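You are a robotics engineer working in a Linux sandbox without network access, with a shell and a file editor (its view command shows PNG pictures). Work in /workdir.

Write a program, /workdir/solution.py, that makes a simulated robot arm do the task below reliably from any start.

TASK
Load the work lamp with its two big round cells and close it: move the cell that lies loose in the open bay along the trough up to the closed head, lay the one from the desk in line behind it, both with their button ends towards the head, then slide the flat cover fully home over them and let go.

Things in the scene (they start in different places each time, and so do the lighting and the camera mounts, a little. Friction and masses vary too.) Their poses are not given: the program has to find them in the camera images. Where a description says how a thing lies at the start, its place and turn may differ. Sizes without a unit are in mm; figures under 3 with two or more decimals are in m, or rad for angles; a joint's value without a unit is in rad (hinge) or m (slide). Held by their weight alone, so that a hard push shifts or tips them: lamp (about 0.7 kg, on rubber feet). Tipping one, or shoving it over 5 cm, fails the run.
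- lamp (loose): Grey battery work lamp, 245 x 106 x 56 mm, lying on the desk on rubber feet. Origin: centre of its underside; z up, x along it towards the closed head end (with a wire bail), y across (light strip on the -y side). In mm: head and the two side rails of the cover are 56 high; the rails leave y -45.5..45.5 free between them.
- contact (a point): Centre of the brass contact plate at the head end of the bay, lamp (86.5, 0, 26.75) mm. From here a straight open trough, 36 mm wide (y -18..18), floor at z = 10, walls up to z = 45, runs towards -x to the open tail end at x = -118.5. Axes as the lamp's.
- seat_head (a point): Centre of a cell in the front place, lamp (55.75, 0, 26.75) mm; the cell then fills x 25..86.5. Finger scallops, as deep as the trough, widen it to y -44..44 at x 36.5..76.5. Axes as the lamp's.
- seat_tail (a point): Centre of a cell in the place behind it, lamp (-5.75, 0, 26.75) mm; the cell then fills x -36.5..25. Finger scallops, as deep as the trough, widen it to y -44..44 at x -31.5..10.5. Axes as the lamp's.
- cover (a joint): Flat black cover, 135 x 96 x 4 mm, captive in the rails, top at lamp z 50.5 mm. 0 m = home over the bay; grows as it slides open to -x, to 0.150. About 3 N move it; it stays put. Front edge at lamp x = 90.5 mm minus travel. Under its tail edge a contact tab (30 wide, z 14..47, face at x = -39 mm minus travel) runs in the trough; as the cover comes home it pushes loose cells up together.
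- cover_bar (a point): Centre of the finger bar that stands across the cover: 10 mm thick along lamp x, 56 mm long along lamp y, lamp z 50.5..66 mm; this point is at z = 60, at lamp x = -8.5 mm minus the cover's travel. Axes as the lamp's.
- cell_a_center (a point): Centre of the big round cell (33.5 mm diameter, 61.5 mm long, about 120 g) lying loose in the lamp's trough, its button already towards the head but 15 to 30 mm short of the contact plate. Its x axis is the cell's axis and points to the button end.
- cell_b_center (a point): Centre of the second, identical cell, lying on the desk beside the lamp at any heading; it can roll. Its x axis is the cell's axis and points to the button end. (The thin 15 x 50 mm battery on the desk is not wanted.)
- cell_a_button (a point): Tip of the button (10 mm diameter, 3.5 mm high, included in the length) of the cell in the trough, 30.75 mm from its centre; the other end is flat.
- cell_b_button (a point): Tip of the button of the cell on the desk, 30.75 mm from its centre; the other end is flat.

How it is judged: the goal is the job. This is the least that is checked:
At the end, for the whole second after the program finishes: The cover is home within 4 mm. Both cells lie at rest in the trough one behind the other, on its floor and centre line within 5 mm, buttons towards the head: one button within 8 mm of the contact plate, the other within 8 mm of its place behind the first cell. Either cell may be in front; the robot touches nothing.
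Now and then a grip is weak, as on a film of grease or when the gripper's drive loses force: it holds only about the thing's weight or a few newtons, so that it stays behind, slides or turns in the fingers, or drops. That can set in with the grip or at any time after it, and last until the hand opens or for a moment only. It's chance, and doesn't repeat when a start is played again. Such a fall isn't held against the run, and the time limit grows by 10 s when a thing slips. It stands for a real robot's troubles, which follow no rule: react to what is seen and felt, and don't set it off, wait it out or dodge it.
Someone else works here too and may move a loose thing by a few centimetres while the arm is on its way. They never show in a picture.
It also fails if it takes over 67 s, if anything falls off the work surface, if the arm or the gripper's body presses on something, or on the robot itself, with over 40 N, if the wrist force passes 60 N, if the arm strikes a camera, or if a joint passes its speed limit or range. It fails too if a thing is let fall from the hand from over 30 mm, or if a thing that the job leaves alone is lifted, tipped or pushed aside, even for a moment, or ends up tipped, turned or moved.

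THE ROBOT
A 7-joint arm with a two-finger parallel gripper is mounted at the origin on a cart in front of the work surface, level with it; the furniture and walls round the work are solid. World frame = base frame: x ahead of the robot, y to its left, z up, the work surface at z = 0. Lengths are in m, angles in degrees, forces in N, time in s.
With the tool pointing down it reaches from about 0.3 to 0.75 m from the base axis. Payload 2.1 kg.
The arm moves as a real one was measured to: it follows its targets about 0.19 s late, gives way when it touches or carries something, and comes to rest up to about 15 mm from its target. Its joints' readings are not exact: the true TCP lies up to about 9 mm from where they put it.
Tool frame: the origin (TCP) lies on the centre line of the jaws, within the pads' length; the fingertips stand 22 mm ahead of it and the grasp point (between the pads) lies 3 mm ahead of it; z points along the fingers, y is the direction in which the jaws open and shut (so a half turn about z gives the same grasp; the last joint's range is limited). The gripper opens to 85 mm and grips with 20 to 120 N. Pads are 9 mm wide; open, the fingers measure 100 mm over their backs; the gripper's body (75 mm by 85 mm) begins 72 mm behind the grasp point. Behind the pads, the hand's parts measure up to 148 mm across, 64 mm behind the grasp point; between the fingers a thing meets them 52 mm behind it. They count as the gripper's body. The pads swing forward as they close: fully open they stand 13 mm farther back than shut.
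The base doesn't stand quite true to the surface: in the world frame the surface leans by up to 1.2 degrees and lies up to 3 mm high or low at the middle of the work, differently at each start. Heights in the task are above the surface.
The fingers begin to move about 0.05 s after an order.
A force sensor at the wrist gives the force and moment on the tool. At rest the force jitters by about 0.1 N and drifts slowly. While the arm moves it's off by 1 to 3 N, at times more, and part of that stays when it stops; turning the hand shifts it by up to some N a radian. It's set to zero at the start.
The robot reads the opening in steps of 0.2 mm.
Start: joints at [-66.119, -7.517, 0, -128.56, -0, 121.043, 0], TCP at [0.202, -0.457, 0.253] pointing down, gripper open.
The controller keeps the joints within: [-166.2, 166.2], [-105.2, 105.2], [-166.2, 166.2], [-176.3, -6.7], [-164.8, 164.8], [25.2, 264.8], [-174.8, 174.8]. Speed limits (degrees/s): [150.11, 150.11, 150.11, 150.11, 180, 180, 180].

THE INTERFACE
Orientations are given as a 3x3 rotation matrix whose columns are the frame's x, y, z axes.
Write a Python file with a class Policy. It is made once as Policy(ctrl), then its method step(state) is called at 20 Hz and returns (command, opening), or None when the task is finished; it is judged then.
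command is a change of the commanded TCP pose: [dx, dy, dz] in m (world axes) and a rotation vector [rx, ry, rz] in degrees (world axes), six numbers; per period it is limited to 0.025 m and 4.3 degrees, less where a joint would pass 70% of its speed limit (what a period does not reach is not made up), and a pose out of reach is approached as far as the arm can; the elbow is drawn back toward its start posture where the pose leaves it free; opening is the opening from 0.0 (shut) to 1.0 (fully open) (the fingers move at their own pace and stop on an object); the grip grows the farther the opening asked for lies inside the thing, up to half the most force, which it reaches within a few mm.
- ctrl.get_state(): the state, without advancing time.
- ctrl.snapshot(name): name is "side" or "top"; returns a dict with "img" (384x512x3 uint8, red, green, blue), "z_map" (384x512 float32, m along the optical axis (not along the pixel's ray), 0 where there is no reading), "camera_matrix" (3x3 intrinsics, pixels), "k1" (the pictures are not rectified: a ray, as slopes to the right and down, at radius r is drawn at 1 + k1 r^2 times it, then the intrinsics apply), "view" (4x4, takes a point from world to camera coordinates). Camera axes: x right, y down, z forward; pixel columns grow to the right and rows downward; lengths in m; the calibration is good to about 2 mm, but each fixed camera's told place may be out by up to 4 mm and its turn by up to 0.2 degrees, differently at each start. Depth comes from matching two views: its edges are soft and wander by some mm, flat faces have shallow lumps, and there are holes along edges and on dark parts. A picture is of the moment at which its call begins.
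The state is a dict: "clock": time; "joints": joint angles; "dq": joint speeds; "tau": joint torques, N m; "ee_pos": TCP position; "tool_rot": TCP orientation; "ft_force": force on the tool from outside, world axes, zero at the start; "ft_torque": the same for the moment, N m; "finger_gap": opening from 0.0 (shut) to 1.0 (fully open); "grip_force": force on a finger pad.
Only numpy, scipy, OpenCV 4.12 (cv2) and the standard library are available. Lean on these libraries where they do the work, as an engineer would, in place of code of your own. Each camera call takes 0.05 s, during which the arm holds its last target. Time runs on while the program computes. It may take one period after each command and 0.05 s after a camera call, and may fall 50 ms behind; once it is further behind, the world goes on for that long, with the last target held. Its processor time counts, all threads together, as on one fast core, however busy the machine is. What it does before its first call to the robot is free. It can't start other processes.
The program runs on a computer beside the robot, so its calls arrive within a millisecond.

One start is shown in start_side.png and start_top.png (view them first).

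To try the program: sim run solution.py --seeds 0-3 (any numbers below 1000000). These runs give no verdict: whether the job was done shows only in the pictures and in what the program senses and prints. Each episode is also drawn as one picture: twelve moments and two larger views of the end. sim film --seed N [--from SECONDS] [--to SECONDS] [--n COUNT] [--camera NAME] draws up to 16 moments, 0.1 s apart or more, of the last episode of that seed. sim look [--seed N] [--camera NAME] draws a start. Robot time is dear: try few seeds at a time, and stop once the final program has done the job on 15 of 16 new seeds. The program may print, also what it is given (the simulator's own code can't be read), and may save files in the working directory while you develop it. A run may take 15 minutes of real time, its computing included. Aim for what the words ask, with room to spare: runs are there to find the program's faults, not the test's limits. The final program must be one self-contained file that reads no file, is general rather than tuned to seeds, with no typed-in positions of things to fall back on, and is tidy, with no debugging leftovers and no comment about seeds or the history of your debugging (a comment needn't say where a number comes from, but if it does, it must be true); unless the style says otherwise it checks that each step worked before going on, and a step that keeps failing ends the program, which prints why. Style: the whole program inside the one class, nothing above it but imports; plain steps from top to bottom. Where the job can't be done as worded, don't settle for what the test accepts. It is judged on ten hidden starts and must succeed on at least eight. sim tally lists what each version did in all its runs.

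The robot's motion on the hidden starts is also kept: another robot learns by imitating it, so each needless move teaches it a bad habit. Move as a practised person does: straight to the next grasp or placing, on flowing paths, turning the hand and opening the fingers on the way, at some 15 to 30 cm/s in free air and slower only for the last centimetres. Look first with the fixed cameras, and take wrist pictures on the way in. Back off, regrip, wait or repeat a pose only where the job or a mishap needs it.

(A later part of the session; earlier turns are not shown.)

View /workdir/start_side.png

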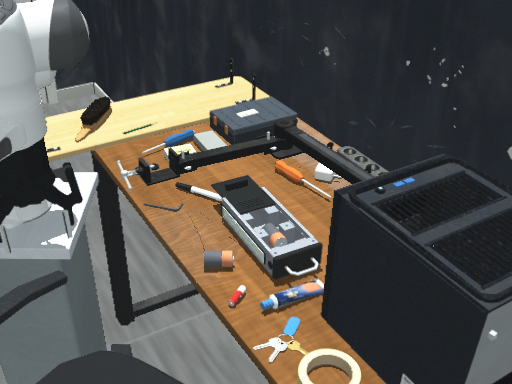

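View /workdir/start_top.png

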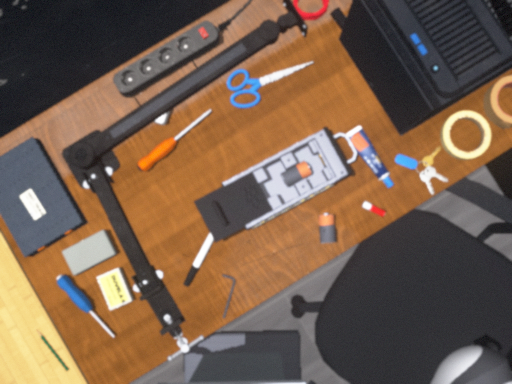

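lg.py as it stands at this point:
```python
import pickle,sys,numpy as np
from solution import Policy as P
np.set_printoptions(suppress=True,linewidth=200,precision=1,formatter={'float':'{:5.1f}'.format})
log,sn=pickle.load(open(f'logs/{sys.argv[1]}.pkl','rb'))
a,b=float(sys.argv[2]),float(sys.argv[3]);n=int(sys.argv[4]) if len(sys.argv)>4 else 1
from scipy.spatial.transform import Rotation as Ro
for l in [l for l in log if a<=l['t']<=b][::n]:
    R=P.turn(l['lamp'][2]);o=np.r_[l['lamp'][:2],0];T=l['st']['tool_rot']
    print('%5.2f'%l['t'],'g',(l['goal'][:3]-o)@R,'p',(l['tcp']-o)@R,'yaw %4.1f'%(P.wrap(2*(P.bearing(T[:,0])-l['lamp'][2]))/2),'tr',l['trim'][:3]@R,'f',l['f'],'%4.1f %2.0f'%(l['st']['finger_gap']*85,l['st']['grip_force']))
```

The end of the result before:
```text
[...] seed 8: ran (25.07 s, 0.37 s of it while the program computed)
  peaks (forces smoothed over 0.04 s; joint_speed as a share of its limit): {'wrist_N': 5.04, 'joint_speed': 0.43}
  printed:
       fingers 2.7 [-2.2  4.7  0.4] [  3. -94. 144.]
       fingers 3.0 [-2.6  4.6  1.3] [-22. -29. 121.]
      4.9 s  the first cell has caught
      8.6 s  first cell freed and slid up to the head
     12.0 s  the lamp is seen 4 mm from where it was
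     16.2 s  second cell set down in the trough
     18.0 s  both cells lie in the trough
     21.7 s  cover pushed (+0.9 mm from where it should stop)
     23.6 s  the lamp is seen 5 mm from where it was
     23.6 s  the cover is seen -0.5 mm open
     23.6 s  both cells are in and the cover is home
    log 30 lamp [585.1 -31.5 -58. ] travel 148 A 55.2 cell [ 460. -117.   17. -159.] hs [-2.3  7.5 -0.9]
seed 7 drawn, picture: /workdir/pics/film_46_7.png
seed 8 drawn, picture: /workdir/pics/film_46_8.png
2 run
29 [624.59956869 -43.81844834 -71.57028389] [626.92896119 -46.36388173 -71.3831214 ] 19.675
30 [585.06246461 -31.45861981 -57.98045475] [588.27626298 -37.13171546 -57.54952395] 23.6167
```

```bash
cd /workdir && cat rp.py; python lg.py 30 3.8 5.2 1; python lg.py 30 6.8 8.8 1; python lg.py 30 18 22 2;  python lg.py 29 14.5 18 2
```

```text
import pickle,numpy as np,cv2
from solution import Policy
np.set_printoptions(suppress=True,linewidth=200,precision=1)
class C:
    def snapshot(s,n): return s.d[n]
    def get_state(s): return s.d['state']
def replay(k):
    log,sn=pickle.load(open(f'logs/{k}.pkl','rb'));c=C();c.d={'state':sn[0][1],'top':sn[0][2],'side':sn[1][2]};P=Policy(c);P.sense(c.d['state']);P.survey()
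    def at(s):
        c.d[s[0]]=s[2];P.sense(s[1]);return P.look(s[0])
    return P,log,sn,at
 3.82 g [-13.4   0.0  53.0] p [-24.8   1.5  63.1] yaw -0.5 tr [  3.2   2.5   2.4] f [ -0.1   0.2  -0.4]  9.1  0
 3.87 g [-12.0  -0.0  53.0] p [-23.8   1.4  60.4] yaw -0.6 tr [  3.3   2.4   2.2] f [  0.3   0.5  -0.4]  9.1  0
 3.92 g [-10.3  -0.0  53.0] p [-22.2   1.3  58.0] yaw -0.7 tr [  3.4   2.4   2.0] f [ -0.5   0.4  -0.6]  9.1  0
 3.97 g [ -8.5  -0.0  53.0] p [-19.9   1.2  56.3] yaw -0.9 tr [  3.5   2.4   1.9] f [ -0.7   0.1  -0.7]  9.1  0
 4.02 g [ -6.8   0.0  53.0] p [-17.2   1.0  55.1] yaw -1.1 tr [  3.6   2.4   1.7] f [ -0.5   0.0   0.1]  9.1  0
 4.07 g [ -5.0   0.1  53.0] p [-14.4   0.8  54.5] yaw -1.1 tr [  3.6   2.3   1.5] f [ -0.7  -0.1  -0.1]  9.1  0
 4.12 g [ -3.3   0.2  53.0] p [-11.6   0.6  54.1] yaw -1.2 tr [  3.6   2.2   1.3] f [  0.0  -0.5  -0.5]  9.1  0
 4.17 g [ -1.5   0.3  53.0] p [ -8.9   0.5  54.1] yaw -1.1 tr [  3.4   2.1   1.1] f [  0.1  -0.5  -0.3]  9.1  0
 4.22 g [  0.2   0.4  53.0] p [ -6.4   0.5  54.1] yaw -1.0 tr [  3.2   2.0   0.9] f [ -0.4  -0.5  -0.2]  9.1  0
 4.27 g [  2.0   0.5  53.0] p [ -4.1   0.5  54.2] yaw -0.9 tr [  2.9   1.9   0.7] f [ -0.3  -0.4  -0.3]  9.1  0
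 4.32 g [  3.7   0.6  53.0] p [ -2.1   0.5  54.2] yaw -0.7 tr [  2.6   1.8   0.5] f [ -0.1  -0.1   0.2]  9.1  0
 4.37 g [  5.4   0.7  53.0] p [ -0.3   0.6  54.2] yaw -0.5 tr [  2.3   1.7   0.3] f [ -0.8  -0.2   0.2]  9.1  0
 4.42 g [  7.2   0.8  53.0] p [  1.4   0.7  54.1] yaw -0.3 tr [  2.1   1.7   0.2] f [ -0.5  -0.1   0.5]  9.1  0
 4.47 g [  8.9   0.9  53.0] p [  3.1   0.8  54.1] yaw -0.2 tr [  1.8   1.7   0.1] f [ -0.2  -0.7   0.7]  9.1  0
 4.52 g [ 10.0   1.0  53.0] p [  4.8   0.8  54.0] yaw  0.0 tr [  1.6   1.7   0.0] f [ -0.4  -0.4   0.6]  9.1  0
 4.57 g [ 11.0   1.0  53.0] p [  6.5   0.9  53.9] yaw  0.2 tr [  1.3   1.7  -0.1] f [ -0.4  -0.2   0.7]  9.1  0
 4.62 g [ 12.0   1.0  53.0] p [  8.3   0.9  53.7] yaw  0.3 tr [  1.0   1.7  -0.1] f [ -0.5  -0.0   1.0]  9.1  0
 4.67 g [ 13.0   1.1  53.0] p [ 10.1   0.8  53.5] yaw  0.4 tr [  0.6   1.8  -0.2] f [ -0.8   0.0   1.0]  9.1  0
 4.72 g [ 14.0   1.1  53.0] p [ 11.6   0.6  53.3] yaw  0.6 tr [  0.2   1.9  -0.1] f [ -0.5  -0.4   0.4]  9.1  0
 4.77 g [ 15.0   1.1  53.0] p [ 13.0   0.5  53.1] yaw  0.6 tr [ -0.1   2.0  -0.1] f [ -0.6  -0.2   0.4]  9.1  0
 4.82 g [ 16.0   1.1  53.0] p [ 14.0   0.6  52.9] yaw  0.7 tr [ -0.4   2.1  -0.0] f [ -1.6  -0.2   1.3]  9.1  1
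 4.92 g [  7.8   2.5  55.1] p [ 12.0   2.6  51.1] yaw  0.7 tr [ -0.3   2.0   0.0] f [ -2.4  -1.8   2.4]  9.1  2
 4.97 g [  6.2   2.5  59.3] p [ 12.0   2.5  51.0] yaw  0.7 tr [ -0.0   2.0   0.1] f [ -2.7  -2.0   3.0]  9.1  2
 5.02 g [  4.8   2.5  65.1] p [ 12.0   2.6  51.0] yaw  0.7 tr [  0.3   2.1   0.1] f [ -1.8  -2.1   2.7]  9.1  1
 5.07 g [  3.8   2.5  72.6] p [ 11.5   2.9  51.0] yaw  0.6 tr [  0.6   2.0   0.4] f [ -0.3  -0.8  -0.1]  9.1  0
 5.12 g [  3.2   2.5  81.5] p [ 10.8   3.6  51.6] yaw  0.5 tr [  0.6   1.7   0.9] f [ -0.3  -0.4  -0.9]  9.1  0
 5.17 g [  3.0   2.5  90.1] p [  9.9   4.4  53.5] yaw  0.5 tr [  0.4   1.3   1.6] f [  0.4  -0.3  -1.3]  9.1  0
 6.82 g [ 53.3  -0.0  40.2] p [ 55.5   1.6  54.6] yaw  0.0 tr [ -0.6   4.0   2.8] f [ -0.7  -0.0  -0.4] 49.9  0
 6.87 g [ 53.3   0.0  39.8] p [ 55.4   2.0  51.1] yaw  0.0 tr [ -0.8   3.7   2.5] f [ -0.5  -0.0  -0.5] 49.9  0
 6.92 g [ 53.3   0.0  39.8] p [ 55.2   2.3  47.5] yaw  0.0 tr [ -1.0   3.4   2.3] f [ -1.1   0.3  -0.6] 49.9  0
 6.97 g [ 53.3   0.0  39.8] p [ 54.9   2.4  44.4] yaw  0.0 tr [ -1.2   3.0   2.3] f [ -0.9   0.1  -0.8] 49.9  0
 7.02 g [ 53.3   0.0  39.8] p [ 54.7   2.5  42.0] yaw  0.0 tr [ -1.3   2.7   2.3] f [ -1.2   0.5  -1.2] 49.9  0
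 7.07 g [ 53.3   0.0  39.8] p [ 54.6   2.6  40.4] yaw  0.0 tr [ -1.5   2.3   2.5] f [ -0.9   0.6  -1.6] 49.9  0
 7.12 g [ 53.3   0.0  39.8] p [ 54.6   2.6  39.6] yaw  0.0 tr [ -1.7   2.0   2.5] f [ -1.4   0.5  -1.1] 49.9  0
 7.17 g [ 53.3   0.0  39.8] p [ 54.8   2.7  39.5] yaw  0.0 tr [ -2.0   1.6   2.5] f [ -1.1   0.3  -0.9] 44.0  0
 7.22 g [ 53.3   0.0  39.8] p [ 55.0   2.9  39.5] yaw  0.0 tr [ -2.3   1.2   2.4] f [ -1.1  -0.0  -0.8] 36.6  0
 7.27 g [ 53.3   0.0  39.8] p [ 55.3   3.0  39.8] yaw  0.0 tr [ -2.6   0.7   2.2] f [ -2.7  -2.2   6.6] 30.0 54
 7.32 g [ 53.3   0.0  39.8] p [ 55.7   3.0  40.3] yaw  0.1 tr [ -3.0   0.3   2.0] f [ -0.5   0.2  -1.6] 29.5 61
 7.37 g [ 53.3   0.0  39.8] p [ 55.8   2.7  40.1] yaw  0.0 tr [ -3.4   0.0   1.9] f [ -1.3  -0.2   0.3] 29.5 61
 7.42 g [ 54.2   0.0  39.8] p [ 55.9   2.8  40.1] yaw  0.0 tr [ -3.8  -0.4   1.9] f [  0.2   0.1  -0.8] 29.5 61
 7.47 g [ 55.2   0.0  39.8] p [ 55.9   2.9  40.1] yaw  0.0 tr [ -4.1  -0.8   1.9] f [  0.1   0.2  -0.2] 29.5 61
 7.52 g [ 56.2   0.1  39.8] p [ 55.9   2.9  40.0] yaw  0.0 tr [ -4.4  -1.2   1.9] f [  0.1  -0.1   0.5] 29.5 61
 7.57 g [ 57.2   0.1  39.8] p [ 55.9   2.9  40.0] yaw  0.0 tr [ -4.7  -1.5   1.9] f [ -0.4  -0.1   1.2] 29.5 61
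 7.62 g [ 58.2   0.1  39.8] p [ 56.0   2.9  40.0] yaw  0.0 tr [ -4.9  -1.9   1.8] f [ -0.3  -0.0   1.2] 29.5 61
 7.67 g [ 59.2   0.1  39.8] p [ 56.1   2.9  40.0] yaw  0.0 tr [ -5.0  -2.2   1.8] f [ -0.4   0.2   0.8] 29.5 61
 7.72 g [ 60.2   0.1  39.8] p [ 56.4   2.8  40.1] yaw  0.0 tr [ -5.0  -2.5   1.8] f [ -0.5   0.7  -0.2] 29.5 61
 7.77 g [ 61.2   0.2  39.9] p [ 56.9   2.7  40.1] yaw  0.0 tr [ -4.9  -2.8   1.7] f [ -0.2   1.3  -1.3] 29.5 61
 7.82 g [ 62.2   0.2  39.9] p [ 57.6   2.3  40.1] yaw  0.0 tr [ -4.8  -3.0   1.6] f [  0.1   1.1  -1.1] 29.5 61
 7.87 g [ 63.2   0.2  39.9] p [ 58.4   1.8  40.1] yaw  0.0 tr [ -4.8  -3.1   1.6] f [ -0.2   2.1  -2.1] 29.5 61
 7.92 g [ 64.2   0.2  39.9] p [ 59.1   1.8  40.3] yaw  0.0 tr [ -4.6  -3.3   1.5] f [  0.4   1.9  -2.7] 29.5 61
 7.97 g [ 65.2   0.2  39.9] p [ 59.7   1.8  40.4] yaw  0.0 tr [ -4.4  -3.5   1.4] f [  0.1   2.3  -2.5] 29.5 61
 8.02 g [ 66.2   0.3  39.9] p [ 60.2   1.7  40.4] yaw  0.0 tr [ -4.0  -3.8   1.4] f [ -0.1   2.6  -2.4] 29.5 61
 8.07 g [ 67.2   0.3  39.9] p [ 60.6   1.7  40.4] yaw  0.1 tr [ -3.5  -4.0   1.3] f [ -0.0   2.9  -2.8] 29.5 61
 8.12 g [ 68.2   0.3  40.0] p [ 60.8   1.7  40.4] yaw  0.1 tr [ -2.9  -4.2   1.2] f [ -1.0   2.6  -1.9] 29.5 61
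 8.17 g [ 69.2   0.3  40.0] p [ 60.9   1.6  40.4] yaw  0.1 tr [ -2.1  -4.4   1.2] f [ -1.1   2.8  -1.7] 29.5 61
 8.22 g [ 70.2   0.3  40.0] p [ 60.9   1.6  40.4] yaw  0.1 tr [ -1.2  -4.6   1.1] f [ -1.3   2.9  -1.8] 29.5 61
 8.27 g [ 71.2   0.4  40.0] p [ 61.0   1.5  40.4] yaw  0.1 tr [ -0.2  -4.8   1.1] f [ -1.7   3.0  -1.9] 29.5 61
 8.32 g [ 72.2   0.4  40.0] p [ 61.2   1.3  40.4] yaw  0.1 tr [  0.9  -4.9   1.0] f [ -2.5   2.8  -1.4] 29.5 61
 8.37 g [ 73.2   0.4  40.0] p [ 61.6   0.9  40.3] yaw  0.1 tr [  2.0  -4.9   1.0] f [ -2.8   2.7  -1.7] 29.5 61
 8.42 g [ 62.2   0.4  40.3] p [ 62.2   0.4  40.3] yaw  0.1 tr [  3.1  -4.8   0.9] f [ -3.0   2.7  -1.6] 29.5 61
 8.47 g [ 62.2   0.4  40.3] p [ 63.1  -0.2  40.3] yaw  0.1 tr [  4.2  -4.7   0.9] f [ -3.3   2.6  -1.5] 29.5 61
 8.52 g [ 62.2   0.4  40.3] p [ 64.3  -1.1  40.0] yaw  0.1 tr [  5.2  -4.3   1.0] f [  0.3   1.5  -1.7] 35.6  0
 8.62 g [ 62.2   0.4  46.3] p [ 67.2  -3.7  39.9] yaw -0.0 tr [  4.9  -3.2   1.1] f [  0.7   0.7  -1.1] 43.0  0
 8.67 g [ 62.2   0.4  50.8] p [ 68.1  -4.6  39.8] yaw -0.2 tr [  4.0  -2.2   1.1] f [  0.5   0.9  -1.8] 49.9  0
 8.72 g [ 62.2   0.4  56.8] p [ 68.7  -5.0  39.8] yaw -0.3 tr [  2.9  -1.2   1.2] f [  0.3   1.4  -1.7] 49.9  0
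 8.77 g [ 62.2   0.4  64.3] p [ 68.7  -4.8  40.2] yaw -0.2 tr [  1.8  -0.5   1.5] f [ -0.1   0.8  -2.6] 49.9  0
18.07 g [-181.9  -0.0  92.5] p [-182.5   0.6 104.5] yaw  0.6 tr [ -2.5   0.8   3.2] f [  0.1   0.7   0.1]  0.0  0
18.17 g [-181.9  -0.0  87.0] p [-185.1  -1.0 101.4] yaw  0.4 tr [ -3.1   1.7   1.9] f [  1.2  -0.1   0.4]  0.0  0
18.27 g [-180.5  -0.0  81.9] p [-184.5  -1.0  98.7] yaw  0.2 tr [ -3.1   2.1   0.3] f [  1.6   0.2   0.4]  0.0  0
18.37 g [-175.6  -0.0  79.5] p [-183.6  -0.3  93.8] yaw  0.0 tr [ -2.6   1.9  -1.0] f [  1.1  -0.3   1.0]  0.0  0
18.47 g [-170.2  -0.0  78.7] p [-182.4   0.3  87.1] yaw -0.2 tr [ -2.1   1.6  -1.6] f [  1.4  -0.5   0.3]  0.0  0
18.57 g [-165.8   0.0  78.5] p [-179.6  -0.3  80.7] yaw -0.5 tr [ -1.5   1.9  -1.1] f [  1.4   0.5   0.1]  0.0  0
18.67 g [-159.8   0.0  78.5] p [-175.1  -1.3  76.4] yaw -1.0 tr [ -0.9   1.9   0.0] f [  1.5   0.4  -0.7]  0.0  0
18.77 g [-153.8   0.0  78.5] p [-169.8  -1.1  75.1] yaw -1.4 tr [ -0.1   1.9   0.9] f [  1.5  -0.1  -0.2]  0.0  0
18.87 g [-147.8   0.0  78.5] p [-165.7  -0.8  75.1] yaw -1.4 tr [  1.1   1.9   1.5] f [ -1.4  -1.7   0.7] -0.0  1
18.97 g [-141.8   0.0  78.5] p [-161.7  -0.9  75.3] yaw -1.2 tr [  3.1   1.9   2.2] f [ -1.6  -1.0  -0.8] -0.0  1
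19.07 g [-135.8   0.0  78.5] p [-156.4  -0.9  75.3] yaw -0.9 tr [  5.1   1.9   2.9] f [ -1.8  -1.9  -0.5] -0.0  1
19.17 g [-129.8   0.0  78.5] p [-149.6  -0.6  75.4] yaw -0.6 tr [  6.5   1.9   3.7] f [ -1.8  -1.6  -1.2] -0.0  1
19.27 g [-123.8   0.0  78.5] p [-141.7  -0.0  75.7] yaw -0.4 tr [  7.4   1.9   4.3] f [ -1.7  -0.8  -1.5] -0.0  1
19.37 g [-117.8   0.0  78.5] p [-133.6   0.2  76.0] yaw -0.3 tr [  7.8   1.9   4.9] f [ -1.5  -0.2  -1.1] -0.0  1
19.47 g [-111.8   0.0  78.5] p [-125.8   0.3  76.5] yaw -0.2 tr [  7.9   1.9   5.3] f [ -1.9  -0.5  -0.9] -0.0  1
19.57 g [-105.8   0.0  78.5] p [-118.7   0.4  77.1] yaw -0.1 tr [  7.7   1.9   5.5] f [ -1.4  -0.6  -2.1] -0.0  1
19.67 g [-99.8   0.0  78.5] p [-112.2   0.6  77.7] yaw -0.0 tr [  7.4   1.9   5.6] f [ -1.8  -0.5  -0.6] -0.0  1
19.77 g [-93.8   0.0  78.5] p [-106.4   0.6  78.1] yaw  0.0 tr [  7.2   1.9   5.7] f [ -1.4  -1.1  -1.3] -0.0  1
19.87 g [-87.8   0.0  78.5] p [-100.7   0.7  78.2] yaw  0.0 tr [  7.1   1.9   5.7] f [ -1.7  -0.8  -1.2] -0.0  1
19.97 g [-81.8   0.0  78.5] p [-95.1   0.6  78.3] yaw  0.0 tr [  7.0   1.9   5.8] f [ -1.5  -1.0  -1.1] -0.0  1
20.07 g [-75.8   0.0  78.5] p [-89.3   0.6  78.3] yaw  0.0 tr [  7.0   1.9   5.8] f [ -2.1  -0.7  -0.8] -0.0  1
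20.17 g [-69.8   0.0  78.5] p [-83.4   0.6  78.4] yaw  0.0 tr [  7.0   1.9   5.8] f [ -1.7  -1.0  -1.6] -0.0  1
20.27 g [-63.8   0.0  78.5] p [-77.4   0.6  78.4] yaw  0.0 tr [  7.1   1.9   5.9] f [ -1.3  -0.6  -1.0] -0.0  1
20.37 g [-57.8   0.0  78.5] p [-71.4   0.5  78.4] yaw  0.0 tr [  7.1   1.9   5.9] f [ -0.8  -0.6  -1.0] -0.0  1
20.47 g [-51.8   0.0  78.5] p [-65.4   0.5  78.5] yaw  0.0 tr [  7.1   1.9   5.9] f [ -2.3  -1.1  -2.0] -0.0  1
20.57 g [-45.8   0.0  78.5] p [-59.4   0.5  78.5] yaw  0.0 tr [  7.1   1.9   5.9] f [ -1.6  -0.9  -1.2] -0.0  1
20.67 g [-39.8   0.0  78.5] p [-53.4   0.5  78.5] yaw  0.0 tr [  7.1   1.9   5.8] f [ -1.7  -0.7  -1.3] -0.0  1
20.77 g [-33.9   0.0  78.5] p [-47.4   0.4  78.6] yaw -0.0 tr [  7.2   1.9   5.8] f [ -1.7  -1.0  -1.3] -0.0  1
20.87 g [-32.0   0.0  78.5] p [-41.4   0.4  78.6] yaw -0.0 tr [  7.2   1.9   5.8] f [ -1.9  -0.5  -1.1] -0.0  1
20.97 g [-29.8  -0.0  78.5] p [-35.7   0.4  78.6] yaw -0.0 tr [  7.2   1.9   5.8] f [ -0.8  -0.9  -0.7] -0.0  1
21.07 g [-27.6  -0.0  78.5] p [-31.5   0.3  78.6] yaw -0.0 tr [  7.1   1.9   5.7] f [ -1.6  -1.1  -0.6] -0.0  1
21.17 g [-25.4  -0.0  78.5] p [-29.0   0.3  78.6] yaw -0.0 tr [  7.0   1.9   5.7] f [ -1.0  -1.1  -0.7] -0.0  1
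21.27 g [-23.2  -0.0  78.5] p [-27.2   0.3  78.6] yaw -0.0 tr [  6.9   1.9   5.7] f [ -1.0  -1.2  -0.9] -0.0  1
21.37 g [-21.0  -0.0  78.5] p [-25.5   0.3  78.6] yaw  0.0 tr [  6.8   1.9   5.6] f [ -1.7  -1.4  -0.8] -0.0  1
21.47 g [-18.8  -0.0  78.5] p [-23.9   0.3  78.6] yaw  0.0 tr [  6.8   1.9   5.6] f [ -1.5  -1.3  -0.7] -0.0  1
21.57 g [-16.6  -0.0  78.5] p [-22.1   0.3  78.7] yaw  0.0 tr [  7.0   1.9   5.6] f [ -1.6  -1.3  -0.7] -0.0  1
21.67 g [-14.4  -0.0  78.5] p [-20.1   0.3  78.7] yaw  0.0 tr [  7.2   1.9   5.5] f [ -2.0  -1.2  -0.6] -0.0  1
21.77 g [-22.9   0.3  81.0] p [-18.4   0.4  78.6] yaw  0.0 tr [  7.6   1.7   5.5] f [ -2.7  -1.1  -0.4] -0.0  2
21.87 g [-27.2   0.3  90.4] p [-17.8   0.5  78.7] yaw  0.0 tr [  8.4   1.5   5.5] f [ -1.5  -0.8  -0.5] -0.0  1
21.97 g [-28.1   0.3 100.0] p [-17.8   0.6  79.3] yaw  0.0 tr [  7.8   1.2   6.1] f [  0.4  -0.4  -1.7] -0.0  0
14.53 g [-170.5  -0.0  81.9] p [-176.8  -1.8  98.5] yaw  0.6 tr [ -2.0   2.0  -0.0] f [  0.7   0.3  -0.9]  0.0  0
14.62 g [-165.6  -0.0  79.5] p [-174.9  -1.0  92.4] yaw  0.4 tr [ -1.5   2.0  -0.8] f [  1.0   0.5  -1.0]  0.0  0
14.72 g [-160.2  -0.0  78.6] p [-172.8  -0.8  85.3] yaw  0.1 tr [ -0.9   2.1  -0.8] f [  1.1   0.4  -0.5]  0.0  0
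14.82 g [-155.8  -0.0  78.5] p [-169.3  -1.3  79.4] yaw -0.2 tr [ -0.4   2.5  -0.1] f [  0.9   0.8  -0.8]  0.0  0
14.93 g [-149.8   0.0  78.5] p [-164.4  -2.0  76.2] yaw -0.7 tr [  0.1   2.5   0.9] f [  0.7   0.4   0.1]  0.0  0
15.03 g [-143.8   0.0  78.5] p [-159.3  -2.1  75.8] yaw -1.1 tr [  0.7   2.5   1.4] f [  1.1   0.2  -0.9]  0.0  0
15.12 g [-137.8   0.0  78.5] p [-155.6  -1.7  76.2] yaw -1.3 tr [  2.0   2.5   1.7] f [ -1.3  -0.0  -1.5] -0.0  1
15.22 g [-131.8   0.0  78.5] p [-152.9  -1.7  76.2] yaw -1.1 tr [  4.5   2.5   2.2] f [ -1.5  -0.5  -1.2] -0.0  1
15.32 g [-125.8   0.0  78.5] p [-148.1  -1.7  76.2] yaw -0.9 tr [  7.0   2.5   2.8] f [ -1.4  -0.3  -1.4] -0.0  1
15.43 g [-119.8   0.0  78.5] p [-141.0  -1.7  76.3] yaw -0.7 tr [  8.7   2.5   3.3] f [ -2.4  -0.7  -2.1] -0.0  1
15.53 g [-113.8   0.0  78.5] p [-132.3  -1.6  76.4] yaw -0.5 tr [  9.7   2.5   3.8] f [ -2.1  -0.9  -2.2] -0.0  1
15.62 g [-107.8   0.0  78.5] p [-123.1  -1.1  76.6] yaw -0.4 tr [  9.9   2.5   4.2] f [ -1.1  -0.6  -2.6] -0.0  1
15.72 g [-101.8   0.0  78.5] p [-114.7  -0.7  76.8] yaw -0.3 tr [  9.7   2.5   4.6] f [ -0.9   0.3  -2.7] -0.0  1
15.82 g [-95.8   0.0  78.5] p [-107.5  -0.2  76.9] yaw -0.2 tr [  9.2   2.5   4.9] f [ -1.1  -0.5  -2.3] -0.0  1
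15.93 g [-89.8   0.0  78.5] p [-101.3   0.1  77.1] yaw -0.1 tr [  8.7   2.5   5.3] f [ -1.9  -0.9  -2.2] -0.0  1
16.02 g [-83.8   0.0  78.5] p [-95.6   0.1  77.4] yaw  0.0 tr [  8.4   2.5   5.5] f [ -1.9  -1.1  -1.4] -0.0  1
16.12 g [-77.8   0.0  78.5] p [-90.1   0.3  77.8] yaw  0.1 tr [  8.0   2.5   5.6] f [ -2.1  -0.2  -1.8] -0.0  1
16.23 g [-71.8   0.0  78.5] p [-84.3   0.4  78.3] yaw  0.2 tr [  7.8   2.5   5.6] f [ -1.5  -0.6  -2.5]  0.0  1
16.32 g [-65.8   0.0  78.5] p [-78.4   0.5  78.6] yaw  0.2 tr [  7.5   2.5   5.5] f [ -1.4  -0.5  -2.4]  0.0  1
16.43 g [-59.8   0.0  78.5] p [-72.4   0.4  78.6] yaw  0.2 tr [  7.2   2.5   5.5] f [ -1.1  -0.0  -1.7]  0.0  1
16.52 g [-53.8   0.0  78.5] p [-66.5   0.4  78.6] yaw  0.2 tr [  6.9   2.5   5.5] f [ -1.5   0.3  -1.6]  0.0  1
16.62 g [-47.8   0.0  78.5] p [-60.6   0.4  78.7] yaw  0.2 tr [  6.8   2.5   5.4] f [ -1.7  -0.2  -1.9]  0.0  1
16.73 g [-41.8   0.0  78.5] p [-54.8   0.3  78.7] yaw  0.1 tr [  6.6   2.5   5.4] f [ -1.7   0.1  -1.6]  0.0  1
16.82 g [-35.8   0.0  78.5] p [-49.0   0.3  78.7] yaw  0.1 tr [  6.5   2.5   5.3] f [ -1.7  -0.0  -1.6]  0.0  1
16.93 g [-32.0   0.0  78.5] p [-43.1   0.2  78.7] yaw  0.1 tr [  6.5   2.5   5.3] f [ -1.9  -0.7  -1.8]  0.0  1
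17.02 g [-29.8  -0.0  78.5] p [-37.3   0.2  78.8] yaw  0.1 tr [  6.5   2.5   5.2] f [ -1.2  -0.3  -1.6]  0.0  1
17.12 g [-27.6  -0.0  78.5] p [-32.3   0.1  78.8] yaw  0.0 tr [  6.4   2.5   5.1] f [ -1.5  -0.3  -1.3]  0.0  1
17.23 g [-25.4  -0.0  78.5] p [-29.0   0.1  78.8] yaw  0.0 tr [  6.3   2.5   5.0] f [ -1.4  -0.5  -0.8]  0.0  1
17.32 g [-23.2  -0.0  78.5] p [-27.0   0.1  78.8] yaw  0.0 tr [  6.2   2.5   5.0] f [ -1.3  -0.4  -1.0]  0.0  1
17.43 g [-21.0  -0.0  78.5] p [-25.3   0.1  78.8] yaw  0.0 tr [  6.1   2.5   4.9] f [ -1.3  -0.9  -1.0]  0.0  1
17.52 g [-18.8  -0.0  78.5] p [-23.6   0.0  78.8] yaw  0.0 tr [  6.1   2.5   4.8] f [ -1.3  -0.9  -1.5]  0.0  1
17.62 g [-16.6  -0.0  78.5] p [-21.6   0.0  78.8] yaw  0.0 tr [  6.1   2.5   4.7] f [ -1.3  -0.6  -1.0]  0.0  1
17.73 g [-14.4  -0.0  78.5] p [-19.5  -0.0  78.8] yaw  0.0 tr [  6.1   2.5   4.7] f [ -1.4  -0.8  -1.2]  0.0  1
17.82 g [-22.2  -0.0  81.1] p [-17.3  -0.0  78.8] yaw  0.0 tr [  6.1   2.5   4.6] f [ -1.5  -0.6  -1.5]  0.0  1
17.93 g [-26.6  -0.0  90.5] p [-16.4  -0.0  78.8] yaw -0.0 tr [  6.4   2.5   4.6] f [ -1.2  -0.1  -1.1] -0.0  1
```

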